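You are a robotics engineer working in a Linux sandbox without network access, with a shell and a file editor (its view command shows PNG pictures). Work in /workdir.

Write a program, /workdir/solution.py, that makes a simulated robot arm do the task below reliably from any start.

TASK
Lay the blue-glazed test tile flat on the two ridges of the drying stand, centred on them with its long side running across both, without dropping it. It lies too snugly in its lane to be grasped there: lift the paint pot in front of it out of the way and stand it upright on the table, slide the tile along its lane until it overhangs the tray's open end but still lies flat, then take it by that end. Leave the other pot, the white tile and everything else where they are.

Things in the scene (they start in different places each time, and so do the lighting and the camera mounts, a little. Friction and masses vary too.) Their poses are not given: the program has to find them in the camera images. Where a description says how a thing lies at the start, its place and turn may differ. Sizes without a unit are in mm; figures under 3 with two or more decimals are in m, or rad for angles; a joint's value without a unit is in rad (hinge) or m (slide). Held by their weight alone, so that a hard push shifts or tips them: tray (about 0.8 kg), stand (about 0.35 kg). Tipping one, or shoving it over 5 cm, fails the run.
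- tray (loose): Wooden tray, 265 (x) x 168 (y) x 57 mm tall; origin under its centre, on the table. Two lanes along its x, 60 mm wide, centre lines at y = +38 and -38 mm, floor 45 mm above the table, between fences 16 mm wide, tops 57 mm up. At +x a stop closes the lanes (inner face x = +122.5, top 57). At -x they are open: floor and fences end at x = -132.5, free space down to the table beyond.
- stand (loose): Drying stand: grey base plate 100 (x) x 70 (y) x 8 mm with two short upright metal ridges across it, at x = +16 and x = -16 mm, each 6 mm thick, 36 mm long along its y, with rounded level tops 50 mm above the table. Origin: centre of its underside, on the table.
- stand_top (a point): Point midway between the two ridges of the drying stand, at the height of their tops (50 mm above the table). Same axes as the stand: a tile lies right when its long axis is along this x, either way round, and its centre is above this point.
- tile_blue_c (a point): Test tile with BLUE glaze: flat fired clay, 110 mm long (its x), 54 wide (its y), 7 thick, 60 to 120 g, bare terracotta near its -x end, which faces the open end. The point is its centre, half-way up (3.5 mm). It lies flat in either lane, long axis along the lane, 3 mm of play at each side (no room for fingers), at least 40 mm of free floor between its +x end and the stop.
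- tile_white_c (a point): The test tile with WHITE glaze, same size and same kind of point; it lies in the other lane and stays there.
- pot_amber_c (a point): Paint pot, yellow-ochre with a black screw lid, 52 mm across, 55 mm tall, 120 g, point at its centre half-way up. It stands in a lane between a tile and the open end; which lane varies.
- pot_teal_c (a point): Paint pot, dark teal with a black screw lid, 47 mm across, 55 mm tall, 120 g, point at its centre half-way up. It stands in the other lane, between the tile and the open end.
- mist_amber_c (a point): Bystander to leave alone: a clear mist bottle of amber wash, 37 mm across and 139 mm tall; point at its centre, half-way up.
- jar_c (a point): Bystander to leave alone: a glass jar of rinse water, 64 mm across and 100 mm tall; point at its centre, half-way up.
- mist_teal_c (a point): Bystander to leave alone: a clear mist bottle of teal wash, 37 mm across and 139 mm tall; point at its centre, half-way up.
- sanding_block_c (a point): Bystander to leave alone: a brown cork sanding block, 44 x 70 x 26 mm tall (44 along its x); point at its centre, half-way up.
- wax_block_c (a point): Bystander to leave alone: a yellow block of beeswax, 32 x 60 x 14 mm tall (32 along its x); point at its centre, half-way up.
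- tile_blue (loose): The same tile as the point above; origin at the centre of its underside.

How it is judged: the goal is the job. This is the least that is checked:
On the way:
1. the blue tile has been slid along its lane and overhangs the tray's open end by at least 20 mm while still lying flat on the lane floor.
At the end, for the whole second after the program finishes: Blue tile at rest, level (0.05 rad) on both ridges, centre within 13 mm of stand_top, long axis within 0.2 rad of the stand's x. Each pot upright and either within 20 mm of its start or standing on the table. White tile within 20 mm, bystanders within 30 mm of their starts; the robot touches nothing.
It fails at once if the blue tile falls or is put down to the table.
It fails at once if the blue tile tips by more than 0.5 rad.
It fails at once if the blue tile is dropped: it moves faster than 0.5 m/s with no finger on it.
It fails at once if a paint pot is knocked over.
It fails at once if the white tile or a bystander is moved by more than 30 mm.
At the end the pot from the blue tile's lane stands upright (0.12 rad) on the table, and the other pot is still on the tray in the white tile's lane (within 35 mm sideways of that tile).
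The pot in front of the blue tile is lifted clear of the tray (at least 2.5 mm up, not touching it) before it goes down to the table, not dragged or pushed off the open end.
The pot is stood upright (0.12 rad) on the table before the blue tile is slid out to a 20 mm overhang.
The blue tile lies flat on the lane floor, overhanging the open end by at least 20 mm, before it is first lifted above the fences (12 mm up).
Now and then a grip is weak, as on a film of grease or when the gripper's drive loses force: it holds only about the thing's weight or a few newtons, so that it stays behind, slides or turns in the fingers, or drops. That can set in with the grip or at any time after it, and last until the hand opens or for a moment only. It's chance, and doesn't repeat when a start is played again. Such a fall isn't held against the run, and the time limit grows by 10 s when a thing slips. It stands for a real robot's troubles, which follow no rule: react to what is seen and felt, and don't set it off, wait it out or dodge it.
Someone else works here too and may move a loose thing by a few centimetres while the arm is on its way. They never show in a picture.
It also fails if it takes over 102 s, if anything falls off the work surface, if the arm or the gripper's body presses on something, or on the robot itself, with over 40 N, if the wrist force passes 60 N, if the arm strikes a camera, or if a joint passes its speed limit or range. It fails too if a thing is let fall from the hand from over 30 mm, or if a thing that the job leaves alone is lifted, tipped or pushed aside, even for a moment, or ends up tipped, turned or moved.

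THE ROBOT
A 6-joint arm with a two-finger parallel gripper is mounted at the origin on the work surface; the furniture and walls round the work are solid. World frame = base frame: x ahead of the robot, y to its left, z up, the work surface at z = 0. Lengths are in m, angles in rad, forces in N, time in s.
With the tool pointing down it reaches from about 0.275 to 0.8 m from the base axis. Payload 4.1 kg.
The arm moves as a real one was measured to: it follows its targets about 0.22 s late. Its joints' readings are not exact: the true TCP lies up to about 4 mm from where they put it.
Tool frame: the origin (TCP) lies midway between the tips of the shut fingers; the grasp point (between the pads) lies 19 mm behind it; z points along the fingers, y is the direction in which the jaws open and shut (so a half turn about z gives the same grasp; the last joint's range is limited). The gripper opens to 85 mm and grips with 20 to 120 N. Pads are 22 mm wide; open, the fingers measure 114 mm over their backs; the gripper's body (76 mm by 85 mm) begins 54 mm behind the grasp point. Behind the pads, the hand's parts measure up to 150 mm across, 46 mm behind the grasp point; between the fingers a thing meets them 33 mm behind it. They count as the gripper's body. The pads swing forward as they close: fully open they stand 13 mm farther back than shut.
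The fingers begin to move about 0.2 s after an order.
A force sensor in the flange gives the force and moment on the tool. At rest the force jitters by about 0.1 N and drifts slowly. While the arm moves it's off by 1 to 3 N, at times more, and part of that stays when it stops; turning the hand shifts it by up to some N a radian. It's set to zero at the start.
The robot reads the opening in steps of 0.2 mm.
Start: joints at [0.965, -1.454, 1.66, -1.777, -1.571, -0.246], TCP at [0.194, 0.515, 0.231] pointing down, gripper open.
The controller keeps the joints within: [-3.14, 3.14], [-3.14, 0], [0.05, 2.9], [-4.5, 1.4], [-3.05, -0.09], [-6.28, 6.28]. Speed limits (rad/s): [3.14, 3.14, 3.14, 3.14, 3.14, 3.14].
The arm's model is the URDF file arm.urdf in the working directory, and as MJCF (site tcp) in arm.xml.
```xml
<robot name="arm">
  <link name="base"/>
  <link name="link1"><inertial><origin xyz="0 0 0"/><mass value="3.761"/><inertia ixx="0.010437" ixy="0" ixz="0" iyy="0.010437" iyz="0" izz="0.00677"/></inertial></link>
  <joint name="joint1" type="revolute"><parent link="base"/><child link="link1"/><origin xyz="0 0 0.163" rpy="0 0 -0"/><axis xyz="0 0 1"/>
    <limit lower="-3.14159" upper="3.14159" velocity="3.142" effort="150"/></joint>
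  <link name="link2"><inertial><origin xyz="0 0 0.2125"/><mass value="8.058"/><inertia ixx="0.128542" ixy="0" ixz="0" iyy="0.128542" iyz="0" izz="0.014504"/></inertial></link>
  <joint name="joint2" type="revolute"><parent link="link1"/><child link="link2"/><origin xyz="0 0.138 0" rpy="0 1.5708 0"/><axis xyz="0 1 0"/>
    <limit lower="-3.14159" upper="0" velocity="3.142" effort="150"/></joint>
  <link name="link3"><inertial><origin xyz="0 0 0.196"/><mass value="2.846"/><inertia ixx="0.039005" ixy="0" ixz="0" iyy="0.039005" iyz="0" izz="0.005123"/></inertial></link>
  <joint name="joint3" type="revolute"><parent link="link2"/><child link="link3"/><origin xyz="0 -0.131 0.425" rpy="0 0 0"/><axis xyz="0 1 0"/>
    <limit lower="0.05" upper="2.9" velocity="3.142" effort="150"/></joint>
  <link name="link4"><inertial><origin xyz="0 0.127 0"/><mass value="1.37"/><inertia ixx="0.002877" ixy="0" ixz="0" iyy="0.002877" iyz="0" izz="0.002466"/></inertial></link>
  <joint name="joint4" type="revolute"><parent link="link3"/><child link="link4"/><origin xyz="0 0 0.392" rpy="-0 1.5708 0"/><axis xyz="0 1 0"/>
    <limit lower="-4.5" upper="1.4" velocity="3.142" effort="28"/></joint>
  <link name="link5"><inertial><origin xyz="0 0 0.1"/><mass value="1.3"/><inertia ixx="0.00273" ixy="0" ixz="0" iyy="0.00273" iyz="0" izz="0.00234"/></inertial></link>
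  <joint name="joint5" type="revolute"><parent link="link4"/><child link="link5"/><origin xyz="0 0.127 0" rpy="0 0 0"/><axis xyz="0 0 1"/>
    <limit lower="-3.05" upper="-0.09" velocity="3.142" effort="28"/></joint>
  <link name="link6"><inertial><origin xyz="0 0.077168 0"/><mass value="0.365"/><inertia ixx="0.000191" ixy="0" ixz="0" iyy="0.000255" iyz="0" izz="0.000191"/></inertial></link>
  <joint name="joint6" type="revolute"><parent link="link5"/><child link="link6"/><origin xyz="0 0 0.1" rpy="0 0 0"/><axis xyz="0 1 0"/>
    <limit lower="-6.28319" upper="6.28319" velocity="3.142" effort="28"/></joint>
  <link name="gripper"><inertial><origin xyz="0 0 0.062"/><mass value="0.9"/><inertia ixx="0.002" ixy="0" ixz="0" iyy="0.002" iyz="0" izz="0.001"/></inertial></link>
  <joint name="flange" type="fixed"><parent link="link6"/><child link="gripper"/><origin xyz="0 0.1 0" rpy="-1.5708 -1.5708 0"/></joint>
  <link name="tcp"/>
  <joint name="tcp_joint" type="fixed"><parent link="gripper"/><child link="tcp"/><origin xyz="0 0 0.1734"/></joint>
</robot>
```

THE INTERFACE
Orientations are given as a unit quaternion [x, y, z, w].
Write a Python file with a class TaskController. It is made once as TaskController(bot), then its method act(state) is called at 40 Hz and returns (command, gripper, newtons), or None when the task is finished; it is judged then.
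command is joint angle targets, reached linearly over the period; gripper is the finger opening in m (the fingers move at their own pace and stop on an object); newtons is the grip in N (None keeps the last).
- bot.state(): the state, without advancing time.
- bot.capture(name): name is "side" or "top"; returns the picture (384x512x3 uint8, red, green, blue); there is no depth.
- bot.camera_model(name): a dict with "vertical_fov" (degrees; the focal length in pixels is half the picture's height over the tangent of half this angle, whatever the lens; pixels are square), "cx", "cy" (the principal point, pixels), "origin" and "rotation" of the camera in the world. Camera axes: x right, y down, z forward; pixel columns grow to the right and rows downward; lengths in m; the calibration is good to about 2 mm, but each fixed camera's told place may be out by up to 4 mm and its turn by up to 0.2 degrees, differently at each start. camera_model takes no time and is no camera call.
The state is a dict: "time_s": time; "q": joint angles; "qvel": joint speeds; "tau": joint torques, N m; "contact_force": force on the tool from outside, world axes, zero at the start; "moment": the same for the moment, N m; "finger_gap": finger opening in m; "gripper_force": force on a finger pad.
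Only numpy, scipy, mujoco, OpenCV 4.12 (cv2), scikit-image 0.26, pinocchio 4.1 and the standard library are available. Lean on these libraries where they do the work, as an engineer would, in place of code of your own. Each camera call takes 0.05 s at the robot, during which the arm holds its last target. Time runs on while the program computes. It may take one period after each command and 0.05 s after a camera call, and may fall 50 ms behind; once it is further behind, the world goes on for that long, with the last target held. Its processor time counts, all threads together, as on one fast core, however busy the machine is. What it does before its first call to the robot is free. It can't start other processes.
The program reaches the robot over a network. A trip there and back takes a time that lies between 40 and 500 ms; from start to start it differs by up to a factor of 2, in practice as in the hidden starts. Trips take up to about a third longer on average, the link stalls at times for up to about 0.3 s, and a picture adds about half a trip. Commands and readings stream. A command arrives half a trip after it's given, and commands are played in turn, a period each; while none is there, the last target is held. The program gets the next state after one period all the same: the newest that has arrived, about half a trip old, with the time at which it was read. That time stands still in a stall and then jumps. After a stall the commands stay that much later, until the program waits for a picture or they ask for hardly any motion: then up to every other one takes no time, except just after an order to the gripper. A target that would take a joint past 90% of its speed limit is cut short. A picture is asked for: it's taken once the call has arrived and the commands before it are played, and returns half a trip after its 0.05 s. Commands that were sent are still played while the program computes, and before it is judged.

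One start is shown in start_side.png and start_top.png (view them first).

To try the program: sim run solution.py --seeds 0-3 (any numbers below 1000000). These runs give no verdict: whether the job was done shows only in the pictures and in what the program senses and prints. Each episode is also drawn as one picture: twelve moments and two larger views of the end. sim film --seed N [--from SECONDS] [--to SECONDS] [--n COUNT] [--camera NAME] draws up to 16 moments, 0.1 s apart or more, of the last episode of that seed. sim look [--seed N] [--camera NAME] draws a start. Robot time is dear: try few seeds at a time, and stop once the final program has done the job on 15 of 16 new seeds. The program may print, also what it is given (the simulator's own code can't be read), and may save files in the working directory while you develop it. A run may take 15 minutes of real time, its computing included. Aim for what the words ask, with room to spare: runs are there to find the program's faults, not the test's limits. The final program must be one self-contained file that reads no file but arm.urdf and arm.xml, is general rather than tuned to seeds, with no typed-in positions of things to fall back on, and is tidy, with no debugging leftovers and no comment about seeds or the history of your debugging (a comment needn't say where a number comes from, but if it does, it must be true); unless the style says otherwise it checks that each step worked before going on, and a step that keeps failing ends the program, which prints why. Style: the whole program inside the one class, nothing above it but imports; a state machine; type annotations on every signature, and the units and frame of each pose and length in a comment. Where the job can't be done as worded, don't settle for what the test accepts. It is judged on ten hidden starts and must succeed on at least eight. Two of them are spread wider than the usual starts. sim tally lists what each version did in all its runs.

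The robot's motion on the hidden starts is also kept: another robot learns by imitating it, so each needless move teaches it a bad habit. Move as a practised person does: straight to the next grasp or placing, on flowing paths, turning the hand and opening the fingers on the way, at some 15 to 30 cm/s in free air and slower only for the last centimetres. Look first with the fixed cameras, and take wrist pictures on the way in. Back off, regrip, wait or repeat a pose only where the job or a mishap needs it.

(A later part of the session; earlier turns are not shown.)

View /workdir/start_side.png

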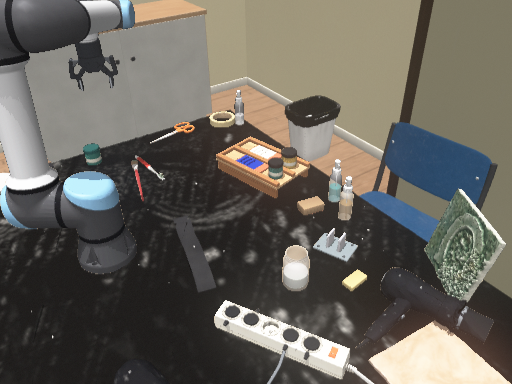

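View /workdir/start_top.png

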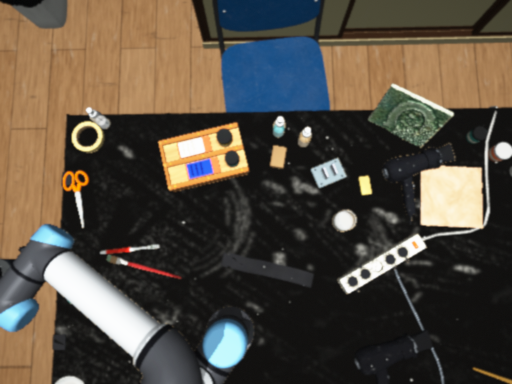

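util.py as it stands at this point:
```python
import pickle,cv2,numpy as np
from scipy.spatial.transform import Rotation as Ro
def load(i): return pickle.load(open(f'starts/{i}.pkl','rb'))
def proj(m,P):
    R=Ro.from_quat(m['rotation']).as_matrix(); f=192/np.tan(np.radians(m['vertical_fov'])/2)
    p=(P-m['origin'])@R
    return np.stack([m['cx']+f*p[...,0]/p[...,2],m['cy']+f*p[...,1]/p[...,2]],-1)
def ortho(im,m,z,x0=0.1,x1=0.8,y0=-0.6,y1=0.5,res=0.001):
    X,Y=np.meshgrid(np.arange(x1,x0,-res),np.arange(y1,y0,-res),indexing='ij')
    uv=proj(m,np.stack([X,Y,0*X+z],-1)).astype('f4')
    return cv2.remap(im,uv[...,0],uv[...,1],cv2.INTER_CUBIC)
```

```bash
cd /workdir; cp exp.pkl exp1.pkl; cat > solution.py <<'E'
from collections import Counter
from collections.abc import Callable, Generator, Sequence
from enum import Enum, auto
from itertools import product
from typing import Any, NamedTuple

import cv2
import mujoco
import numpy as np
from scipy.ndimage import binary_fill_holes, convolve1d
from scipy.optimize import approx_fprime, least_squares
from scipy.spatial.transform import Rotation


class TaskController:
    """Moves the pot aside, slides the blue tile out of its lane and lays it on the drying stand.

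    Things are found by fitting drawn 3-D models to the pictures: with both cameras at the start,
    then with the side camera, which the arm does not block, before each grasp, push and placing.

    Lengths are in m, angles in rad, forces in N, times in s. Kinds of pose:
      hand pose    [x, y, z, yaw], world frame: the TCP, pointing down, its jaws opening along yaw
      planar pose  [x, y, yaw], world frame: the origin and x axis of the tray or the stand
      tile pose    [x, y, z, yaw], world frame: the centre of the tile's underside and its x axis
    """

    class Step(Enum):
        """States of the machine. Each is run by the method of its name, which returns the next."""
        SURVEY = auto()
        GRASP_POT = auto()
        MOVE_POT = auto()
        FIND_POT = auto()
        SLIDE_TILE = auto()
        GRASP_TILE = auto()
        LIFT_TILE = auto()
        CARRY_TILE = auto()
        LAY_TILE = auto()
        CHECK_TILE = auto()
        RETURN_TILE = auto()
        FIND_TILE = auto()
        DONE = auto()

    class GiveUp(Exception):
        """The job cannot be carried on; the message says why."""

    class Solid(NamedTuple):
        """A convex prism with the paint of its top and of its sides."""
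        corners: np.ndarray  # m: bottom ring, then top ring, both anticlockwise seen from above
        top: str
        side: str

    class View(NamedTuple):
        """A picture and what is needed to compare a model with it."""
        image: np.ndarray
        camera: np.ndarray  # 3x4 projection from world frame (m) to pixels
        clear: np.ndarray  # pixels that are not the robot's hand

    Model = Callable[[np.ndarray], list[Solid]]  # parameters -> solids (world frame), far to near
    Leg = tuple[np.ndarray, float]  # hand pose to pass through, speed on the way there (m/s)
    Run = Generator[None, None, Step]
    Motion = Generator[None, None, bool]

    # Sizes of the things, m. Heights are above the table; x and y are in the tray's frame.
    FLOOR_Z = 0.045
    OPEN_END_X = -0.1325
    STOP_X = 0.1225
    LANE_Y = 0.038
    TRAY_HALF_WIDTH = 0.084
    TILE_HALF_LENGTH = 0.055
    RIDGE_Z = 0.050

    # The job, m.
    OVERHANG = 0.040  # of the tile past the open end, which leaves its centre 15 mm inside
    LEAST_OVERHANG = 0.033  # that leaves room for the pads beside the ends of the fences
    PAD_TO_TRAY = 0.021  # from the open end to the middle of the pads
    FINGER_HALF_THICKNESS = 0.008  # from the TCP to the back of a shut fingertip
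    POT_GRIP_Z = 0.015  # TCP above the pot's underside
    TILE_GRIP_Z = -0.011  # TCP above the tile's underside
    PUSH_Z = 0.0475  # TCP above the table: between the lane floor and the tile's top
    HOVER_Z = 0.115  # TCP above the table: clears the pots on the tray
    CARRY_Z = 0.175  # TCP above the table: clears the mist bottles
    OPEN = 0.085  # finger opening
    EMPTY_GAP = 0.038  # a smaller opening means that nothing is held

    POT_GRIP_N = 25.0
    TILE_GRIP_N = 70.0
    BUMP_N = 15.0  # change of wrist force that stops a move
    TOUCH_N = 6.0  # the same while setting a thing down

    PERIOD = 0.025  # s
    FAST, BRISK, SLOW = 0.28, 0.14, 0.03  # m/s: in free air, near things, just before contact
    TURN_RATE = 1.6  # rad/s
    SMOOTHING = 15  # periods over which corners, starts and stops are rounded
    MAX_TRIES = 4

    OVERSAMPLE = 3
    SEEN = 0.55  # least correlation between model and picture for a thing to count as seen
    PAINTS = {  # red, green, blue; the table comes first, as the background
        "table": (30, 30, 30), "leg": (120, 75, 50),
        "floor": (250, 235, 170), "floor side": (190, 160, 110),
        "fence": (225, 150, 85), "fence side": (150, 95, 60),
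        "clay": (240, 145, 95), "clay side": (160, 90, 65),
        "blue": (40, 70, 215), "white": (250, 250, 250),
        "lid": (58, 58, 58), "lid side": (38, 38, 38), "label": (190, 190, 180),
        "amber": (165, 135, 70), "teal": (55, 100, 90),
        "plate": (175, 190, 205), "plate side": (60, 65, 70),
        "ridge": (220, 220, 225), "ridge side": (185, 185, 190),
    }
    POT_RADIUS = {"amber": 0.0255, "teal": 0.023}  # m

    def __init__(self, bot: Any) -> None:
        cv2.setNumThreads(1)
        self.bot = bot
        self.arm = mujoco.MjModel.from_xml_path("arm.xml")
        self.arm_data = mujoco.MjData(self.arm)
        self.paint_index = {name: i for i, name in enumerate(self.PAINTS)}
        self.palette = np.array(list(self.PAINTS.values()), np.uint8)

        self.state: dict[str, Any] = bot.state()
        self.joints = np.array(self.state["q"], float)  # last joint targets
        self.target = self._hand_pose()  # commanded hand pose
        self.opening = self.OPEN
        self.grip = self.POT_GRIP_N

        # What is known of the scene; the survey fills it in.
        self.tray = np.zeros(3)  # planar pose
        self.stand = np.zeros(3)  # planar pose
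        self.lane = 0.0  # m, tray frame: y of the blue tile's lane
        self.blue_x = 0.0  # m, tray frame: centre of the blue tile
        self.white_x = 0.0  # m, tray frame: centre of the white tile
        self.pot = np.zeros(2)  # m, tray frame: the pot to be moved
        self.other_pot = np.zeros(2)  # m, tray frame
        self.pot_paints = ("amber", "teal")  # of the pot to be moved and of the other
        self.pot_in_lane = True
        self.eye = np.zeros(3)  # m, world frame: the camera that took the last picture
        self.side_error = {"tray": np.zeros(2), "stand": np.zeros(2)}  # m, world frame: seen - true
        self.room = np.zeros((0, 0))  # m: distance from each cell of the table grid to any clutter

        self.push_z = self.PUSH_Z
        self.tile = np.zeros(4)  # tile pose where it last lay
        self.grasp = np.zeros(4)  # hand pose in which the tile was taken from there

        self.tries: Counter = Counter()
        self.trouble = "no fault was noted"
        self.step = self.Step.SURVEY
        self.run = self._survey()

    # ------------------------------------------------------------------ state machine

    def act(self, state: dict[str, Any]) -> tuple[np.ndarray, float, float] | None:
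        """Advances the current step by one period and returns the order for the robot."""
        self.state = state
        try:
            while self.step is not self.Step.DONE:
                try:
                    next(self.run)
                except StopIteration as end:
                    self._enter(end.value)
                else:
                    self.joints = self._solve_joints(self.target)
                    return self.joints, self.opening, self.grip
        except self.GiveUp as reason:
            print(f"Gave up in {self.step.name}: {reason}")
        return None

    def _enter(self, step: Step) -> None:
        self.step = step
        self.tries[step] += 1
        if self.tries[step] > self.MAX_TRIES:
            raise self.GiveUp(f"{self.MAX_TRIES} tries failed; last, {self.trouble}")
        if step is not self.Step.DONE:
            self.run = getattr(self, "_" + step.name.lower())()

    def _mishap(self, trouble: str, step: Step) -> Step:
        """Reports what went wrong and passes on the step that deals with it."""
        self.trouble = trouble
        print(f"{self.state['time_s']:.1f} s, {self.step.name}: {trouble}")
        return step

    def _survey(self) -> Run:
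        """Finds the tray, what is on it, the stand and the free parts of the table."""
        top, side = self._look("top"), self._look("side")
        if not (self._survey_tray(top, side) and self._survey_stand(top, side)):
            yield
            return self._mishap("the tray or the stand is not seen", self.Step.SURVEY)
        return self.Step.GRASP_POT

    def _grasp_pot(self) -> Run:
        """Takes the pot from above, with the jaws along the lane and so away from the other pot."""
        self.opening = self.OPEN
        yield from self._travel(self._over_tray(*self.pot, self.HOVER_Z))
        view = self._look("side", "tray")
        if not (self._track_tray(view) and self._track_pot(view)):
            return self._mishap("the pot is not seen in its lane", self.Step.FIND_POT)
        grasp = self._over_tray(*self.pot, self.FLOOR_Z + self.POT_GRIP_Z)
        if not (yield from self._descend(grasp, self.BRISK)):
            return self._mishap("the fingers met something on the way down", self.Step.GRASP_POT)
        if not (yield from self._close(self.POT_GRIP_N)):
            yield from self._release()
            return self._mishap("the grip on the pot is empty or weak", self.Step.GRASP_POT)
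        return self.Step.MOVE_POT

    def _move_pot(self) -> Run:
        """Lifts the pot over the fences and stands it on the table beside the tray."""
        spot = self._free_spot()  # m, tray frame
        past_other_pot = spot[1] * self.lane < 0
        lift_z = self.target[2] + (0.075 if past_other_pot else 0.040)
        down = self._over_tray(*spot, self.POT_GRIP_Z)
        yield from self._move([(self._at(self.target, lift_z), self.BRISK),
                               (self._at(down, lift_z), self.FAST),
                               (self._at(down, down[2] + 0.010), self.BRISK),
                               (down, self.SLOW)], self.TOUCH_N + 3.0, holding=True)
        yield from self._settle()
        if not self._holding():
            return self._mishap("the pot slipped out of the fingers", self.Step.FIND_POT)
        if np.linalg.norm((self.target - down)[:2]) > 0.02:
            yield from self._release()
            return self._mishap("the pot met something on the way", self.Step.FIND_POT)
        yield from self._release()
        self.pot, self.pot_in_lane = spot, False
        return self.Step.SLIDE_TILE

    def _find_pot(self) -> Run:
        yield
        raise self.GiveUp("todo")

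    def _slide_tile(self) -> Run:
        """Puts the shut fingertips down behind the tile and pushes it out over the open end."""
        reach = self.TILE_HALF_LENGTH + self.FINGER_HALF_THICKNESS  # tile centre to TCP, m
        yield from self._travel(self._over_tray(self._push_start(), self.lane, 0.085), 0.0)
        view = self._look("side", "tray")
        if not (self._track_tray(view) and self._track_tile(view)):
            return self._mishap("the blue tile is not seen in its lane", self.Step.FIND_TILE)
        start = self._over_tray(self._push_start(), self.lane, self.push_z)
        end_x = self.OPEN_END_X - self.OVERHANG + self.TILE_HALF_LENGTH
        end = self._over_tray(end_x + reach, self.lane, self.push_z)
        if not (yield from self._move([*self._way_down(start, self.SLOW), (end, 0.11)], self.TOUCH_N + 2.0)):
            if self._hand_pose()[2] < self.FLOOR_Z + 0.005:
                self.push_z += 0.002
            return self._mishap("the fingertips met something", self.Step.SLIDE_TILE)
        self.blue_x = end_x
        return self.Step.GRASP_TILE

    def _grasp_tile(self) -> Run:
        """Checks the overhang, then takes the overhanging end by its long edges."""
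        pad_x = self.OPEN_END_X - self.PAD_TO_TRAY
        yield from self._travel(self._over_tray(pad_x, self.lane, 0.105, across=True), self.OPEN)
        view = self._look("side", "tray")
        if not (self._track_tray(view) and self._track_tile(view, 0.14)):
            return self._mishap("the blue tile is not seen in its lane", self.Step.FIND_TILE)
        overhang = self.OPEN_END_X - self.blue_x + self.TILE_HALF_LENGTH
        if overhang < self.LEAST_OVERHANG:
            self.push_z -= 0.0015
            return self._mishap(f"the tile overhangs by {overhang * 1e3:.0f} mm", self.Step.SLIDE_TILE)
        self.tile = np.r_[self._to_world(self.tray, [self.blue_x, self.lane, self.FLOOR_Z]), self.tray[2]]
        self.grasp = self._over_tray(pad_x, self.lane, self.FLOOR_Z + self.TILE_GRIP_Z, across=True)
        if not (yield from self._descend(self.grasp, 0.08)):
            return self._mishap("the fingers met something on the way down", self.Step.GRASP_TILE)
        if not (yield from self._close(self.TILE_GRIP_N)):
            yield from self._release()
            return self._mishap("the grip on the tile is empty or weak", self.Step.GRASP_TILE)
        return self.Step.LIFT_TILE

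    def _lift_tile(self) -> Run:
        """Raises the tile just clear of the fences and checks that it came up level."""
        yield from self._move([(self._at(self.grasp, self.grasp[2] + 0.020), 0.08)], np.inf)
        yield from self._settle(0.006)
        self._held_tile(self._look("side", "tray"), self._tray_solids())
        if not self._holding():
            return self._mishap("the tile stayed behind", self.Step.FIND_TILE)
        return self.Step.CARRY_TILE

    def _carry_tile(self) -> Run:
        """Carries the tile over the bystanders to above the stand."""
        above = self._laying_pose()
        yield from self._move([(self._at(self.target, self.CARRY_Z), 0.22),
                               (self._at(above, self.CARRY_Z), self.FAST),
                               (self._at(above, 0.11), 0.2)], self.BUMP_N, holding=True)
        if not self._holding():
            return self._mishap("the tile slipped out of the fingers", self.Step.FIND_TILE)
        return self.Step.LAY_TILE

    def _lay_tile(self) -> Run:
        """Looks at the stand and the tile once more, lowers the tile onto the ridges and lets go."""
        yield from self._settle(0.006)
        view = self._look("side", "stand")
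        if not self._track_stand(view):
            return self._mishap("the stand is not seen", self.Step.LAY_TILE)
        self._held_tile(view, self._stand_solids(self.stand))
        yield from self._move(self._way_down(self._laying_pose(), self.SLOW), self.TOUCH_N, holding=True)
        yield from self._settle()
        yield from self._release()
        return self.Step.CHECK_TILE

    def _check_tile(self) -> Run:
        """Withdraws the hand and checks that the tile lies centred on the stand."""
        yield from self._move([(self._at(self.target, 0.14), 0.2)], self.BUMP_N)
        yield from self._settle(0.01)
        view = self._look("side", "stand")
        self._tile_on_stand(view)
        return self.Step.DONE

    def _find_tile(self) -> Run:
        yield
        raise self.GiveUp("todo")

    # ------------------------------------------------------------------ where to go

    @staticmethod
    def _to_world(pose: np.ndarray, points: Any) -> np.ndarray:
        """Points (m, 3-D) given in the frame of a planar pose, in the world frame."""
        cos, sin = np.cos(pose[2]), np.sin(pose[2])
        return np.asarray(points) @ [[cos, sin, 0], [-sin, cos, 0], [0, 0, 1]] + [pose[0], pose[1], 0]

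    @staticmethod
    def _nearest_turn(yaw: float, reference: float) -> float:
        """The yaw, give or take half turns, that is nearest to the reference."""
        return yaw + np.pi * np.round((reference - yaw) / np.pi)

    @staticmethod
    def _at(pose: np.ndarray, z: float) -> np.ndarray:
        """A hand pose moved to the height z (m, world frame)."""
        return np.array([pose[0], pose[1], z, pose[3]])

    def _over_tray(self, x: float, y: float, z: float, across: bool = False) -> np.ndarray:
        """Hand pose at a point (m, tray frame), with the jaws along the lanes or across them."""
        yaw = self._nearest_turn(self.tray[2] + across * np.pi / 2, self.target[3] + 0.1)
        return np.r_[self._to_world(self.tray, [x, y, z]), yaw]

    def _push_start(self) -> float:
        """Where the fingertips go down behind the tile (m, x in the tray frame)."""
        rear = self.blue_x + self.TILE_HALF_LENGTH
        return min(rear + 0.024, (rear + self.STOP_X) / 2)

    def _free_spot(self) -> np.ndarray:
        """The nearest place beside the tray with room for pot and fingers (m, tray frame)."""
        spots = np.array(list(product(np.arange(-0.10, 0.125, 0.01),
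                                      (-0.17, -0.155, -0.14, 0.14, 0.155, 0.17), [0.0])))
        room = np.min([self._room_at(self._to_world(self.tray, spots + [dx, 0, 0]))
                       for dx in (-0.035, 0.0, 0.035)], axis=0)
        radius = np.linalg.norm(self._to_world(self.tray, spots), axis=1)
        usable = (room > 0.032) & (radius > 0.29) & (radius < 0.77)
        if not usable.any():
            raise self.GiveUp("there is no free place for the pot beside the tray")
        cost = np.linalg.norm(spots[:, :2] - self.pot, axis=1) + 6.0 * np.maximum(0.055 - room, 0.0)
        return spots[np.argmin(np.where(usable, cost, np.inf)), :2]

    def _room_at(self, points: np.ndarray) -> np.ndarray:
        """Distance (m) from points on the table (m, world frame) to the nearest clutter."""
        cells = np.rint((points[:, :2] - self.GRID_CORNER) / self.GRID_CELL).astype(int)
        return self.room[tuple(np.clip(cells, 0, np.array(self.room.shape) - 1).T)]

    def _laying_pose(self) -> np.ndarray:
        """Hand pose that puts the held tile on the middle of the ridges."""
        turn = self._nearest_turn(self.stand[2], self.tile[3]) - self.tile[3]
        tcp = self._to_world(np.r_[self.stand[:2], turn], self.grasp[:3] - self.tile[:3])
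        return np.r_[tcp + [0, 0, self.RIDGE_Z], self.grasp[3] + turn]

    # ------------------------------------------------------------------ arm and hand

    def _tool_frame(self, joints: np.ndarray) -> tuple[np.ndarray, np.ndarray]:
        """Position (m) and rotation matrix of the TCP in the world frame."""
        self.arm_data.qpos[:] = joints
        mujoco.mj_kinematics(self.arm, self.arm_data)
        site = self.arm_data.site("tcp")
        return site.xpos.copy(), site.xmat.reshape(3, 3).copy()

    def _hand_pose(self) -> np.ndarray:
        """Hand pose from the newest joint readings."""
        position, rotation = self._tool_frame(self.state["q"])
        return np.r_[position, np.arctan2(rotation[1, 1], rotation[0, 1])]

    def _solve_joints(self, pose: np.ndarray) -> np.ndarray:
        """Joint angles for a hand pose, by Newton steps from the last targets."""
        cos, sin = np.cos(pose[3]), np.sin(pose[3])
        wanted = np.array([[-sin, cos, 0], [cos, sin, 0], [0, 0, -1]])
        joints, jacobian = self.joints.copy(), np.zeros((6, 6))
        for _ in range(2):
            position, rotation = self._tool_frame(joints)
            mujoco.mj_comPos(self.arm, self.arm_data)
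            mujoco.mj_jacSite(self.arm, self.arm_data, jacobian[:3], jacobian[3:], self.arm.site("tcp").id)
            error = np.r_[pose[:3] - position, Rotation.from_matrix(wanted @ rotation.T).as_rotvec()]
            joints += np.linalg.solve(jacobian.T @ jacobian + 1e-4 * np.eye(6), jacobian.T @ error)
        return joints

    def _path(self, legs: Sequence[Leg]) -> np.ndarray:
        """One hand pose per period along the legs, with corners, start and stop rounded."""
        poses = np.array([self.target] + [pose for pose, _ in legs])
        changes = np.diff(poses, axis=0)
        durations = np.maximum(np.linalg.norm(changes[:, :3], axis=1) / [speed for _, speed in legs],
                               np.abs(changes[:, 3]) / self.TURN_RATE)
        knots = np.r_[0.0, np.cumsum(durations)]
        lead = self.SMOOTHING // 2 * self.PERIOD
        times = np.arange(self.PERIOD - lead, knots[-1] + lead + self.PERIOD, self.PERIOD)
        path = np.column_stack([np.interp(times, knots, values) for values in poses.T])
        window = np.hamming(self.SMOOTHING)
        return convolve1d(path, window / window.sum(), axis=0, mode="nearest")

    def _move(self, legs: Sequence[Leg], limit: float, holding: bool = False,
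              opening: tuple[float, float] | None = None) -> Motion:
        """Follows the legs. Stops, with False, on a force over the limit (N) or a lost load.

        `opening` is a finger opening (m) and the TCP height (m) from which it is ordered.
        """
        rest_force = None
        for pose in self._path(legs):
            self.target = pose
            if opening and pose[2] >= opening[1]:
                self.opening = opening[0]
            yield
        return True

    def _travel(self, goal: np.ndarray, opening: float = OPEN) -> Motion:
        """Goes to a hand pose by way of the hover height, setting the fingers (m) once clear."""
        start, legs = self.target, []
        if np.linalg.norm((goal - start)[:2]) > 0.015 or abs(goal[3] - start[3]) > 0.2:
            if start[2] < self.HOVER_Z:
                legs.append((self._at(start, self.HOVER_Z), self.FAST))
            if goal[2] < self.HOVER_Z:
                legs.append((self._at(goal, self.HOVER_Z), self.FAST))
        legs.append((goal, self.FAST))
        return (yield from self._move(legs, self.BUMP_N, opening=(opening, min(0.08, goal[2] - 0.001))))

    def _way_down(self, goal: np.ndarray, last_speed: float) -> list[Leg]:
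        """Legs that line up over a hand pose and go down, the last centimetre at last_speed (m/s)."""
        return [(self._at(goal, self.target[2]), self.BRISK),
                (self._at(goal, goal[2] + 0.010), self.BRISK), (goal, last_speed)]

    def _descend(self, goal: np.ndarray, last_speed: float) -> Motion:
        return (yield from self._move(self._way_down(goal, last_speed), self.TOUCH_N + 2.0))

    def _settle(self, tolerance: float = 0.0015) -> Motion:
        """Lets the arm catch up with its target, to within the tolerance (m)."""
        for _ in range(round(0.8 / self.PERIOD)):
            if np.linalg.norm((self._hand_pose() - self.target)[:3]) < tolerance:
                return True
            yield
        return False

    def _holding(self) -> bool:
        return self.state["finger_gap"] > self.EMPTY_GAP

    def _close(self, grip: float) -> Motion:
        """Closes the fingers; True once they press on something with most of the grip (N)."""
        self.opening, self.grip = 0.0, grip
        for _ in range(round(1.5 / self.PERIOD)):
            yield
            if not self._holding():
                return False
            if self.state["gripper_force"] > 0.7 * grip and self.state["finger_gap"] < 0.06:
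                return True
        return False

    def _release(self) -> Motion:
        """Opens the fingers; True once they have come away from what they held."""
        self.opening, gap = self.OPEN, self.state["finger_gap"]
        for _ in range(round(1.5 / self.PERIOD)):
            yield
            if self.state["finger_gap"] > min(gap + 0.003, self.OPEN - 0.002):
                return True
        return False

    # ------------------------------------------------------------------ models of the things

    def _box(self, x: tuple[float, float], y: tuple[float, float], z: tuple[float, float],
             top: str, side: str) -> Solid:
        """A box between the given limits (m)."""
        ring = ((x[0], y[0]), (x[1], y[0]), (x[1], y[1]), (x[0], y[1]))
        return self.Solid(np.array([(*corner, height) for height in z for corner in ring]), top, side)

    def _placed(self, solids: list[Solid], pose: np.ndarray) -> list[Solid]:
        """Solids given in the frame of a planar pose, in the world frame."""
        corners = self._to_world(pose, np.vstack([solid.corners for solid in solids]))
        ends = np.cumsum([len(solid.corners) for solid in solids])
        return [self.Solid(corners[end - len(solid.corners):end], solid.top, solid.side)
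                for solid, end in zip(solids, ends)]

    def _tile_solids(self, x: float, y: float, z: float, glaze: str = "blue") -> list[Solid]:
        """A tile along x with the centre of its underside at the given point (m)."""
        half = self.TILE_HALF_LENGTH
        return [self._box((x - half, x + half), (y - 0.027, y + 0.027), (z, z + 0.007), "clay", "clay side"),
                self._box((x - 0.031, x + 0.054), (y - 0.026, y + 0.026), (z + 0.007, z + 0.007), glaze, glaze)]

    def _pot_solids(self, x: float, y: float, z: float, paint: str) -> list[Solid]:
        """An upright pot with the centre of its underside at the given point (m)."""
        ring = self.POT_RADIUS[paint] * self.CIRCLE + [x, y, z]
        bands = ((0.0, 0.008, paint, paint), (0.008, 0.024, "label", "label"),
                 (0.024, 0.042, paint, paint), (0.042, 0.055, "lid", "lid side"))
        return [self.Solid(np.vstack([ring + [0, 0, low], ring + [0, 0, high]]), top, side)
                for low, high, top, side in bands]

    def _tray_solids(self, tray: np.ndarray | None = None, blue_x: float | None = None,
                     white_x: float | None = None, pot: np.ndarray | None = None,
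                     other_pot: np.ndarray | None = None) -> list[Solid]:
        """The loaded tray in the world frame, as last known except for the arguments given."""
        tray = self.tray if tray is None else tray
        blue_x = self.blue_x if blue_x is None else blue_x
        white_x = self.white_x if white_x is None else white_x
        pot = self.pot if pot is None else pot
        other_pot = self.other_pot if other_pot is None else other_pot
        floor, half, end = self.FLOOR_Z, self.TRAY_HALF_WIDTH, self.OPEN_END_X
        solids = [self._box((-0.128, 0.128), (y - 0.006, y + 0.006), (0, 0.037), "leg", "leg")
                  for y in (-0.074, 0.074)]
        solids += [self._box((end, -end), (-half, half), (0.037, floor), "floor", "floor side"),
                   self._box((self.STOP_X, -end), (-half, half), (floor, 0.057), "fence", "fence side")]
        rows = {y: [self._box((end, self.STOP_X), (y - 0.008, y + 0.008), (floor, 0.057), "fence", "fence side")]
                for y in (-0.076, 0.0, 0.076)}
        rows[self.lane] = [] if np.isnan(blue_x) else self._tile_solids(blue_x, self.lane, floor)
        if self.pot_in_lane:
            rows[self.lane] += self._pot_solids(*pot, floor, self.pot_paints[0])
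        rows[-self.lane] = (self._tile_solids(white_x, -self.lane, floor, "white")
                            + self._pot_solids(*other_pot, floor, self.pot_paints[1]))
        eye_y = (self.eye[:2] - self.tray[:2]) @ [-np.sin(self.tray[2]), np.cos(self.tray[2])]
        for y in sorted(rows, key=lambda row_y: -abs(row_y - eye_y)):
            solids += rows[y]
        return self._placed(solids, tray)

    def _stand_solids(self, stand: np.ndarray) -> list[Solid]:
        """The stand at a planar pose, in the world frame."""
        eye_x = (self.eye[:2] - stand[:2]) @ [np.cos(stand[2]), np.sin(stand[2])]
        ridges = [self._box((x - 0.003, x + 0.003), (-0.018, 0.018), (0.008, 0.049), "ridge", "ridge side")
                  for x in np.copysign(0.016, eye_x) * np.array([-1, 1])]
        plate = self._box((-0.05, 0.05), (-0.035, 0.035), (0, 0.008), "plate", "plate side")
        return self._placed([plate] + ridges, stand)

    CIRCLE = np.array([(np.cos(a), np.sin(a), 0.0) for a in np.arange(16) * np.pi / 8])
    GRID_CORNER, GRID_CELL, GRID_SHAPE = np.array([0.0, -0.8]), 0.0025, (340, 640)

    # ------------------------------------------------------------------ comparing models with pictures

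    def _look(self, name: str, near: str | None = None) -> View:
        """Takes a picture. `near` names the thing by which the side camera's error is corrected."""
        image, model = self.bot.capture(name), self.bot.camera_model(name)
        self.state = self.bot.state()
        self.eye = np.array(model["origin"], float)
        if near:
            self.eye[:2] -= self.side_error[near]
        focal = image.shape[0] / 2 / np.tan(np.radians(model["vertical_fov"]) / 2)
        lens = np.array([[focal, 0, model["cx"]], [0, focal, model["cy"]], [0, 0, 1]])
        turn = Rotation.from_quat(model["rotation"]).as_matrix().T
        camera = lens @ np.c_[turn, -turn @ self.eye]

        hand = self._hand_pose()
        fingers = self.state["finger_gap"] / 2 + 0.018
        outline = np.zeros(image.shape[:2], np.uint8)
        for solid in self._placed([self._box((-fingers, fingers), (-0.016, 0.016), (hand[2], hand[2] + 0.06), "", ""),
                                   self._box((-0.078, 0.078), (-0.045, 0.045), (hand[2] + 0.05, hand[2] + 0.3), "", "")],
                                  hand[[0, 1, 3]]):
            cv2.fillConvexPoly(outline, cv2.convexHull(np.rint(self._project(camera, solid.corners)).astype(np.int32)), 1)
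        colourless = cv2.subtract(cv2.max(cv2.max(image[..., 0], image[..., 1]), image[..., 2]),
                                  cv2.min(cv2.min(image[..., 0], image[..., 1]), image[..., 2])) < 35
        return self.View(image, camera, ~(outline.astype(bool) & colourless))

    @staticmethod
    def _project(camera: np.ndarray, points: np.ndarray) -> np.ndarray:
        """Pixels (column, row) of points (m, world frame)."""
        rays = points @ camera[:, :3].T + camera[:, 3]
        return rays[..., :2] / rays[..., 2:]

    def _window(self, view: View, solids: list[Solid], margin: int) -> tuple[slice, slice]:
        """Rows and columns of the picture round the solids, with a margin in pixels."""
        pixels = self._project(view.camera, np.vstack([solid.corners for solid in solids]))
        size = np.array(view.image.shape[1::-1])
        low = np.clip(np.floor(pixels.min(axis=0)) - margin, 0, size - 4).astype(int)
        high = np.clip(np.ceil(pixels.max(axis=0)) + margin + 1, low + 4, size).astype(int)
        return slice(low[1], high[1]), slice(low[0], high[0])

    def _draw(self, view: View, solids: list[Solid], window: tuple[slice, slice],
              colours: np.ndarray, resampling: int = cv2.INTER_AREA) -> np.ndarray:
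        """Paints the solids, in their order, as the camera sees them in the window."""
        rows, columns = window
        size, scale = (columns.stop - columns.start, rows.stop - rows.start), self.OVERSAMPLE
        canvas = np.empty((size[1] * scale, size[0] * scale, *colours.shape[1:]), np.uint8)
        colours = colours.tolist()
        cv2.rectangle(canvas, (0, 0), canvas.shape[1::-1], colours[0], cv2.FILLED)
        pixels = self._project(view.camera, np.vstack([solid.corners for solid in solids]))
        pixels = np.rint(((pixels - [columns.start, rows.start] + 0.5) * scale - 0.5) * 16).astype(np.int32)
        for solid in solids:
            corners, pixels = pixels[:len(solid.corners)], pixels[len(solid.corners):]
            top = corners[len(corners) // 2:]
            if solid.side != solid.top or not np.array_equal(top, corners[:len(top)]):
                cv2.fillConvexPoly(canvas, cv2.convexHull(corners), colours[self.paint_index[solid.side]], shift=4)
            if cv2.contourArea(top, oriented=True) < 0:
                cv2.fillConvexPoly(canvas, top, colours[self.paint_index[solid.top]], shift=4)
        return cv2.resize(canvas, size, interpolation=resampling)

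    def _silhouette(self, view: View, solids: list[Solid], window: tuple[slice, slice], grow: int) -> np.ndarray:
        """Mask of the solids in the window, grown by some pixels."""
        mask = self._draw(view, solids, window, np.minimum(np.arange(len(self.palette)), 1))
        return cv2.dilate(mask, np.ones((2 * grow + 1, 2 * grow + 1)))

    @staticmethod
    def _moving(model: Model, values: np.ndarray) -> list[Solid]:
        """Those solids of a model that its parameters move; the rest are only their surroundings."""
        return [solid for solid, moved in zip(model(values), model(values + 1e-6))
                if not np.array_equal(solid.corners, moved.corners)]

    def _search(self, view: View, model: Model, guess: np.ndarray, spans: Sequence[float]) -> tuple[np.ndarray, float]:
        """Shifts the model's leading parameters by up to their spans (m) to where it matches best.

        Returns the parameters and the correlation there.
        """
        thing = self._moving(model, guess)
        rows, columns = window = self._window(view, thing, 2)
        scores = None
        slope = approx_fprime(guess, lambda values: self._project(
            view.camera, self._moving(model, values)[0].corners.mean(axis=0)), 1e-4)[:, :len(spans)]
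        grid = np.meshgrid(*(np.linspace(-span, span, 2 * round(span / 0.002) + 1) for span in spans))
        offsets = np.column_stack([axis.ravel() for axis in grid])
        shifts = offsets @ slope.T
        margin = int(np.abs(shifts).max()) + 2
        padded = cv2.copyMakeBorder(view.image, margin, margin, margin, margin, cv2.BORDER_REPLICATE)
        area = padded[rows.start:rows.stop + 2 * margin, columns.start:columns.stop + 2 * margin]
        scores = cv2.matchTemplate(area, self._draw(view, model(guess), window, self.palette),
                                   cv2.TM_CCOEFF_NORMED, mask=self._silhouette(view, thing, window, 2))
        scores = np.nan_to_num(scores, posinf=0.0, neginf=0.0)
        scores = map_coordinates(scores, (shifts + margin).T[::-1], order=1)
        best = guess.copy()
        best[:len(spans)] += offsets[np.argmax(scores)]
        return best, float(scores.max())

    def _refine(self, view: View, model: Model, values: np.ndarray, steps: Sequence[float]) -> np.ndarray:
        """Fits the model's parameters to the picture. `steps` are changes of about half a pixel."""
        steps = np.array(steps)
        for blur in (1.1, 0.7):
            thing = self._moving(model, values)
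            window = self._window(view, thing, 4)
            image = view.image[window]
            used = (self._silhouette(view, thing, window, 3) > 0) & view.clear[window]
            if used.sum() < 30:
                break

            # The paints are taken from the picture, and a smooth gain stands for the shadows.
            paints = self._draw(view, model(values), window, np.arange(len(self.palette)), cv2.INTER_NEAREST_EXACT)
            colours = self.palette.copy()
            for paint in np.flatnonzero(np.bincount(paints[used]) > 12):
                colours[paint] = np.median(image[used & (paints == paint)], axis=0)
            seen = cv2.GaussianBlur(image.astype(np.float32), (0, 0), blur)

            def drawn(change: np.ndarray) -> np.ndarray:
                picture = self._draw(view, model(values + change * steps), window, colours)
                return cv2.GaussianBlur(picture.astype(np.float32), (0, 0), blur)

            first = drawn(np.zeros(len(steps)))
            overlap, power = (cv2.GaussianBlur((first * other).sum(axis=2) * used, (0, 0), 2.5) + 300.0
                              for other in (seen, first))
            gain = np.clip(overlap / power, 0.45, 1.8)[used, None]

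            def residual(change: np.ndarray) -> np.ndarray:
                return (gain * drawn(change)[used] - seen[used]).ravel().astype(float)

            fit = least_squares(residual, np.zeros(len(steps)), lambda change: approx_fprime(change, residual, 1.0),
                                loss="soft_l1", f_scale=15.0, x_scale=3.0, max_nfev=5, ftol=3e-3)
            values = values + fit.x * steps
        return values

    def _locate(self, view: View, model: Model, guess: Sequence[float], spans: Sequence[float],
                steps: Sequence[float]) -> tuple[np.ndarray, bool]:
        """Searches, then refines. Returns the parameters, or the guess if the thing is not seen."""
        guess = np.array(guess, float)
        values, score = self._search(view, model, guess, spans)
        if score < self.SEEN:
            return guess, False
        return self._refine(view, model, values, steps), True

    # ------------------------------------------------------------------ finding the things

    def _table_map(self, view: View, z: float) -> np.ndarray:
        """The picture laid out on the table grid, true for things at the height z (m)."""
        cell_to_world = np.array([[0, self.GRID_CELL, self.GRID_CORNER[0]],
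                                  [self.GRID_CELL, 0, self.GRID_CORNER[1]], [0, 0, z], [0, 0, 1]])
        return cv2.warpPerspective(view.image, view.camera @ cell_to_world, self.GRID_SHAPE[::-1],
                                   flags=cv2.INTER_LINEAR | cv2.WARP_INVERSE_MAP,
                                   borderValue=(255, 255, 255)).astype(np.int16)

    def _rectangles(self, masks: Sequence[np.ndarray], length: float, width: float) -> list[np.ndarray]:
        """Planar poses of the blobs in table-grid masks that are about this size (m), best first."""
        found = []
        for mask in masks:
            mask = cv2.morphologyEx(mask.astype(np.uint8), cv2.MORPH_OPEN, np.ones((2, 2)))
            for contour in cv2.findContours(mask, cv2.RETR_EXTERNAL, cv2.CHAIN_APPROX_SIMPLE)[0]:
                points = (contour[:, 0, ::-1] * self.GRID_CELL + self.GRID_CORNER).astype(np.float32)
                centre, sides, degrees = cv2.minAreaRect(points)
                misfit = (abs(max(sides) / length - 1) + abs(min(sides) / width - 1)
                          + abs(cv2.contourArea(points) / (length * width) - 1))
                if misfit < 0.8:
                    found.append((misfit, np.r_[centre, np.radians(degrees + 90 * (sides[0] < sides[1]))]))
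        return [pose for _, pose in sorted(found, key=lambda entry: entry[0])]

    def _glaze_patches(self, top: View, z: float) -> list[np.ndarray]:
        """Planar poses of what may be the blue glaze of a tile lying at the height z (m)."""
        colours = self._table_map(top, z + 0.007)
        blueness = colours[..., 2] - colours[..., :2].max(axis=2)
        return self._rectangles([blueness > 60], 0.083, 0.050)

    def _use(self, view: View) -> None:
        self.eye = -np.linalg.solve(view.camera[:, :3], view.camera[:, 3])

    def _fuse(self, name: str, views: Sequence[View], poses: Sequence[np.ndarray]) -> np.ndarray:
        """Joins the planar poses seen by the top and side cameras, and notes the latter's error.

        Each camera is trusted across its line of sight only, and less the farther away it is.
        """
        weights = []
        for view, pose in zip(views, poses):
            self._use(view)
            ray = np.r_[pose[:2], self.FLOOR_Z] - self.eye
            weights.append((np.eye(3) - np.outer(ray, ray) / (ray @ ray))[:2, :2] / (ray @ ray))
        centre = np.linalg.solve(sum(weights), sum(weight @ pose[:2] for weight, pose in zip(weights, poses)))
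        self.side_error[name] = poses[1][:2] - centre
        return np.r_[centre, (poses[0][2] + poses[1][2]) / 2]

    def _survey_tray(self, top: View, side: View) -> bool:
        """Finds the tray from the blue glaze, then the tiles and pots on it and the clutter round it."""
        self._use(top)
        self.blue_x = self.white_x = 0.013  # a first guess: 55 mm short of the stop
        options = []
        for patch, flip, lane in product(self._glaze_patches(top, self.FLOOR_Z)[:2], (0.0, np.pi),
                                         (-self.LANE_Y, self.LANE_Y)):
            yaw = patch[2] + flip
            centre = self._to_world(np.r_[patch[:2], yaw], [-self.blue_x - 0.012, -lane, 0])
            self._set_lane(lane)
            self.tray = np.r_[centre[:2], yaw]
            options.append((*self._search(top, self._tray_solids, self.tray, (0.03, 0.03)), lane))
        if not options:
            return False
        self.tray, _, lane = max(options, key=lambda option: option[1])
        self._set_lane(lane)
        if not self._track_tray(top, 0.006):
            return False
        self._track_tile(top)
        (self.white_x,), _ = self._locate(top, lambda x: self._tray_solids(white_x=x[0]), [self.white_x], [0.05], [0.0015])
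        self._track_pot(top)
        self.other_pot, _ = self._locate(top, lambda xy: self._tray_solids(other_pot=xy), self.other_pot, (0.04, 0.006), (0.0015, 0.0015))
        from_top = self.tray

        colours = self._table_map(top, 0.0)
        clutter = ((colours.max(axis=2) > 135) | (np.ptp(colours, axis=2) > 40)).astype(np.uint8)
        clutter = cv2.morphologyEx(clutter, cv2.MORPH_OPEN, np.ones((3, 3)))
        corners = np.vstack([solid.corners for solid in self._tray_solids()])
        shadow = self.eye + (corners - self.eye) * self.eye[2] / (self.eye[2] - corners[:, 2:])
        outline = cv2.convexHull(np.rint((shadow[:, :2] - self.GRID_CORNER) / self.GRID_CELL).astype(np.int32)[:, ::-1].copy())
        cv2.fillConvexPoly(clutter, outline, 0)
        cv2.polylines(clutter, [outline], True, 0, 6)
        self.room = cv2.distanceTransform(1 - clutter, cv2.DIST_L2, 5) * self.GRID_CELL

        self._use(side)
        options = []
        for self.pot_paints in (("amber", "teal"), ("teal", "amber")):
            options.append((self._search(side, self._tray_solids, self.tray, (0.025, 0.025))[1], self.pot_paints))
        self.pot_paints = max(options)[1]
        if not self._track_tray(side, 0.025):
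            return False
        self.tray = self._fuse("tray", (top, side), (from_top, self.tray))
        return True

    def _set_lane(self, lane: float) -> None:
        self.lane = lane
        self.pot, self.other_pot = np.array([-0.087, lane]), np.array([-0.087, -lane])

    def _survey_stand(self, top: View, side: View) -> bool:
        """Finds the stand as a grey rectangle from above that also looks like it from the side."""
        colours = self._table_map(top, 0.008)
        grey = (colours[..., 2] > colours[..., 0] - 15) & (np.ptp(colours, axis=2) < 70)
        masks = [grey & (colours[..., 2] > level) for level in (100, 130, 160)]
        for self.stand in self._rectangles(masks, 0.098, 0.068)[:5]:
            self._use(top)
            if self._track_stand(top, 0.008):
                from_top = self.stand
                self._use(side)
                if self._track_stand(side, 0.025):
                    self.stand = self._fuse("stand", (top, side), (from_top, self.stand))
                    return True
        return False

    def _track_tray(self, view: View, span: float = 0.06) -> bool:
        """Updates the tray's pose, looking up to `span` (m) from where it was."""
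        self.tray, seen = self._locate(view, self._tray_solids, self.tray, (span, span), (0.0015, 0.0015, 0.015))
        return seen

    def _track_stand(self, view: View, span: float = 0.07) -> bool:
        """Updates the stand's pose, looking up to `span` (m) from where it was."""
        self.stand, seen = self._locate(view, self._stand_solids, self.stand, (span, span), (0.0015, 0.0015, 0.03))
        return seen

    def _track_pot(self, view: View) -> bool:
        """Updates the place of the pot in the blue tile's lane."""
        self.pot, seen = self._locate(view, lambda xy: self._tray_solids(pot=xy), self.pot, (0.05, 0.006), (0.0015, 0.0015))
        return seen

    def _track_tile(self, view: View, span: float = 0.06) -> bool:
        """Updates the blue tile's place along its lane, looking up to `span` (m) from where it was."""
        (self.blue_x,), seen = self._locate(view, lambda x: self._tray_solids(blue_x=x[0]), [self.blue_x], [span], [0.0015])
        return seen

    def _held_tile(self, view: View, behind: list[Solid]) -> None:
        pass

    def _tile_on_stand(self, view: View) -> None:
        pass
E
sed -i 's/import binary_fill_holes, convolve1d/import convolve1d, map_coordinates/' solution.py
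cat > off.py <<'E'
import numpy as np,time,cv2,sys
from solution import TaskController as T
from util import load
np.set_printoptions(precision=1,suppress=True,linewidth=200)
Q0=np.array([0.964896,-1.4535,1.660008,-1.777296,-1.5708,-0.246108])
class Bot:
    def __init__(s,d): s.d=d; s.st=dict(q=Q0,finger_gap=.085,time_s=0,contact_force=np.zeros(3))
    def state(s): return s.st
    def capture(s,n): return s.d[n]
    def camera_model(s,n): return s.d[n+'_m']
class D(T):
    def _search(s,*a):
        r=super()._search(*a); s.sc.append(round(r[1],2)); return r
if __name__=='__main__':
  E=[]
  for i in range(16):
    c=D(Bot(load(i))); c.sc=[]; t=time.process_time()
    try: next(c.run); print('FAIL')
    except StopIteration: pass
    t=time.process_time()-t
    print(i,'%.2fs'%t,c.lane,c.tray*1e3,np.r_[c.blue_x,c.white_x,c.pot,c.other_pot]*1e3,c.pot_paints[0],c.stand*1e3,c.side_error['tray']*1e3,c.side_error['stand']*1e3,c._free_spot()*1e3,'\n     ',c.sc)
    p=c.pot.copy();b=c.blue_x; v=c._look('side','tray'); c.sc=[]; t=time.process_time(); tr=c.tray.copy(); c._track_tray(v);c._track_pot(v);c._track_tile(v)
    E.append(np.r_[c.tray-tr,c.pot-p,c.blue_x-b]*1e3); print('      ',E[-1],c.sc,'%.3f'%(time.process_time()-t))
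  print(np.mean(E,0),np.std(E,0))
E
OMP_NUM_THREADS=1 python off.py
```

```text
0 0.27s 0.038 [ 440.   247.5 1277.1] [ 13.7  18.8 -86.8  38.  -91.4 -39.4] teal [ 460.7 -162.5 1759.7] [-5.1 -2.7] [-4.9 -2.4] [ -90. -140.] 
      [0.15, 0.89, 0.69, 0.18, 0.89, 0.88, 0.93, 0.89, 0.88, 0.81, 0.82, 0.82, 0.91, 0.86]
       [ 0.  -0.   0.   7.4 -1.4 -0.2] [0.83, 0.83, 0.92] 0.060
1 0.27s -0.038 [ 456.9  136.2 1839.3] [ 12.2  14.6 -80.8 -35.9 -87.1  38.7] amber [ 433.1 -436.4 1499.6] [ 1.1 -7.3] [ 0.1 -4.2] [ -80. -140.] 
      [0.91, 0.17, 0.12, 0.68, 0.92, 0.89, 0.95, 0.88, 0.91, 0.93, 0.91, 0.93, 0.88, 0.92]
       [ 0.   0.1  0.4  1.4 -4.1 -1.8] [0.94, 0.89, 0.92] 0.073
2 0.26s -0.038 [ 422.6   62.2 1326.1] [ 12.9  10.  -88.9 -37.7 -81.3  38.4] amber [ 437.4 -360.2 1215.8] [0.  4.6] [-0.4  1.5] [ -90. -140.] 
      [0.89, 0.18, 0.18, 0.67, 0.91, 0.9, 0.93, 0.88, 0.86, 0.82, 0.8, 0.82, 0.88, 0.84]
       [-0.1 -0.5  1.3  2.9  0.1 -0.3] [0.84, 0.8, 0.92] 0.071
3 0.25s 0.038 [ 589.4  134.7 1616.2] [ 18.   13.6 -87.3  38.3 -90.9 -35.9] amber [ 552.7 -399.1 1308. ] [-0.4 -1. ] [-0.8  0.2] [-90. 140.] 
      [0.16, 0.88, 0.69, 0.17, 0.88, 0.88, 0.96, 0.92, 0.9, 0.8, 0.79, 0.8, 0.91, 0.85]
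       [-0.1 -0.4  5.3 -0.8  1.   0. ] [0.82, 0.83, 0.9] 0.067
4 0.25s -0.038 [ 443.8  290.8 1315. ] [ 12.2  19.4 -85.  -36.  -82.9  38.5] amber [ 415.9 -349.2 1307. ] [ 0.5 -1. ] [ 0.1 -2.3] [ -80. -140.] 
      [0.93, 0.23, 0.16, 0.66, 0.94, 0.89, 0.93, 0.9, 0.92, 0.79, 0.77, 0.79, 0.92, 0.88]
       [ 0.1 -0.2  2.1  0.   0.  -1.9] [0.81, 0.84, 0.91] 0.057
5 0.25s 0.038 [ 485.3  279.2 1443.8] [  7.2  12.7 -88.5  40.1 -83.1 -38. ] teal [ 390.  -347.3 1210.6] [1.3 6.3] [0. 0.] [-90. 140.] 
      [0.15, 0.92, 0.65, 0.13, 0.92, 0.86, 0.94, 0.88, 0.92, 0.82, 0.83, 0.83, 0.9, 0.88]
       [ 0.3 -0.3  1.4  3.8 -1.3 -1.6] [0.85, 0.82, 0.91] 0.064
6 0.27s 0.038 [ 509.9  234.7 1501.8] [ 17.    5.9 -91.   40.2 -84.9 -35.9] amber [ 541.3 -326.2 1437.7] [3.8 5. ] [1.5 2.3] [-90. 140.] 
      [0.15, 0.89, 0.69, 0.21, 0.9, 0.89, 0.87, 0.92, 0.89, 0.88, 0.86, 0.88, 0.91, 0.82]
       [ 0.1 -0.3 -0.5  0.   0.  -1.2] [0.9, 0.87, 0.92] 0.072
7 0.30s 0.038 [ 561.2  126.2 1403. ] [ 17.1  10.  -81.6  40.8 -87.5 -38.4] teal [ 512.  -237.7 1841.4] [-2.6  0.4] [-3.7 -0.7] [-80. 140.] 
      [0.15, 0.91, 0.71, 0.16, 0.92, 0.88, 0.94, 0.88, 0.92, 0.83, 0.84, 0.84, 0.89, 0.82]
       [ 0.1 -0.3  3.1  2.5 -1.1 -0.3] [0.86, 0.81, 0.92] 0.077
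8 0.29s -0.038 [ 508.2  181.9 1743.5] [  9.    8.3 -81.2 -35.  -87.   38.1] teal [ 540.7 -309.  1462.6] [-1. -6.] [ 0.1 -3. ] [ -80. -140.] 
      [0.91, 0.15, 0.11, 0.67, 0.92, 0.89, 0.93, 0.89, 0.92, 0.9, 0.91, 0.91, 0.9, 0.87]
       [-0.1  0.   1.6  4.6 -7.3 -2. ] [0.91, 0.75, 0.91] 0.080
9 0.28s -0.038 [ 576.6  193.3 1736.9] [  7.5   7.2 -85.8 -34.  -86.4  42.1] amber [ 546.9 -233.  1912.3] [-6.9  1. ] [-6.2 -1.3] [-90. 140.] 
      [0.9, 0.04, 0.05, 0.68, 0.91, 0.87, 0.94, 0.84, 0.87, 0.82, 0.81, 0.82, 0.91, 0.88]
       [ 0.2  0.5  7.7 -0.  -1.7 -3.7] [0.85, 0.56, 0.91] 0.076
10 0.29s 0.038 [ 589.6   71.6 1358.9] [ 12.9  14.6 -87.7  42.  -87.  -36.6] teal [ 548.7 -337.3 1849.2] [0.5 3.7] [-1.2  0.7] [-90. 140.] 
      [0.17, 0.93, 0.69, 0.18, 0.93, 0.91, 0.95, 0.86, 0.9, 0.82, 0.84, 0.84, 0.87, 0.89]
       [-0.1 -0.2  2.7  1.9 -2.7 -1. ] [0.86, 0.85, 0.93] 0.081
11 0.29s 0.038 [ 422.7  309.6 1289.9] [ 18.7  14.6 -88.2  38.6 -80.7 -38.8] teal [ 366.4 -242.7 1274.7] [4.9 5.7] [4.4 2.9] [ -90. -140.] 
      [0.15, 0.9, 0.64, 0.12, 0.91, 0.87, 0.89, 0.85, 0.85, 0.74, 0.75, 0.75, 0.88, 0.84]
       [-0.1  0.2 -1.8 11.2 -1.2  0.4] [0.77, 0.82, 0.92] 0.066
12 0.29s 0.038 [ 522.3  251.5 1376. ] [ 19.    6.9 -87.2  39.9 -84.8 -33.8] amber [ 488.8 -337.8 1271.4] [-4.4 -2.2] [-2.9 -1.2] [-90. 140.] 
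      [0.16, 0.91, 0.69, 0.18, 0.93, 0.88, 0.86, 0.93, 0.9, 0.81, 0.8, 0.81, 0.92, 0.89]
       [ 0.   0.2  1.7  4.2 -0.8 -1.1] [0.84, 0.84, 0.91] 0.070
13 0.26s -0.038 [ 560.5  264.  1428.5] [  7.   19.8 -89.  -35.3 -86.7  38.9] amber [ 480.5 -279.1 1191.2] [-2.3  0.5] [-2.4 -0.7] [-90. 140.] 
      [0.9, 0.13, 0.03, 0.64, 0.91, 0.88, 0.93, 0.9, 0.94, 0.84, 0.82, 0.84, 0.89, 0.86]
       [ 0.  -0.   0.7  1.9 -2.2 -4.2] [0.85, 0.87, 0.92] 0.068
14 0.28s -0.038 [ 531.2   71.1 1789.3] [ 15.2  13.  -83.5 -33.6 -87.1  37.8] teal [ 479.9 -355.1 1753.2] [-2.4 -6.4] [-2.6 -4.1] [  40. -140.] 
      [0.93, 0.15, 0.13, 0.7, 0.94, 0.91, 0.96, 0.89, 0.94, 0.9, 0.91, 0.91, 0.88, 0.92]
       [-0.  -0.  -0.1  2.2 -6.4 -0.5] [0.94, 0.8, 0.93] 0.075
15 0.25s 0.038 [ 468.8  165.8 1301.3] [ 12.5  13.8 -87.   38.6 -86.9 -35.9] teal [ 406.9 -297.9 1435.9] [-1.9 -5. ] [-2.3 -3.1] [-90. 140.] 
      [0.17, 0.93, 0.71, 0.18, 0.94, 0.9, 0.96, 0.9, 0.89, 0.83, 0.85, 0.85, 0.88, 0.89]
       [ 0.   0.   0.   6.2 -0.6 -2.8] [0.85, 0.85, 0.89] 0.062
[ 0.  -0.1  1.6  3.1 -1.9 -1.4] [0.1 0.2 2.3 3.  2.2 1.3]
```

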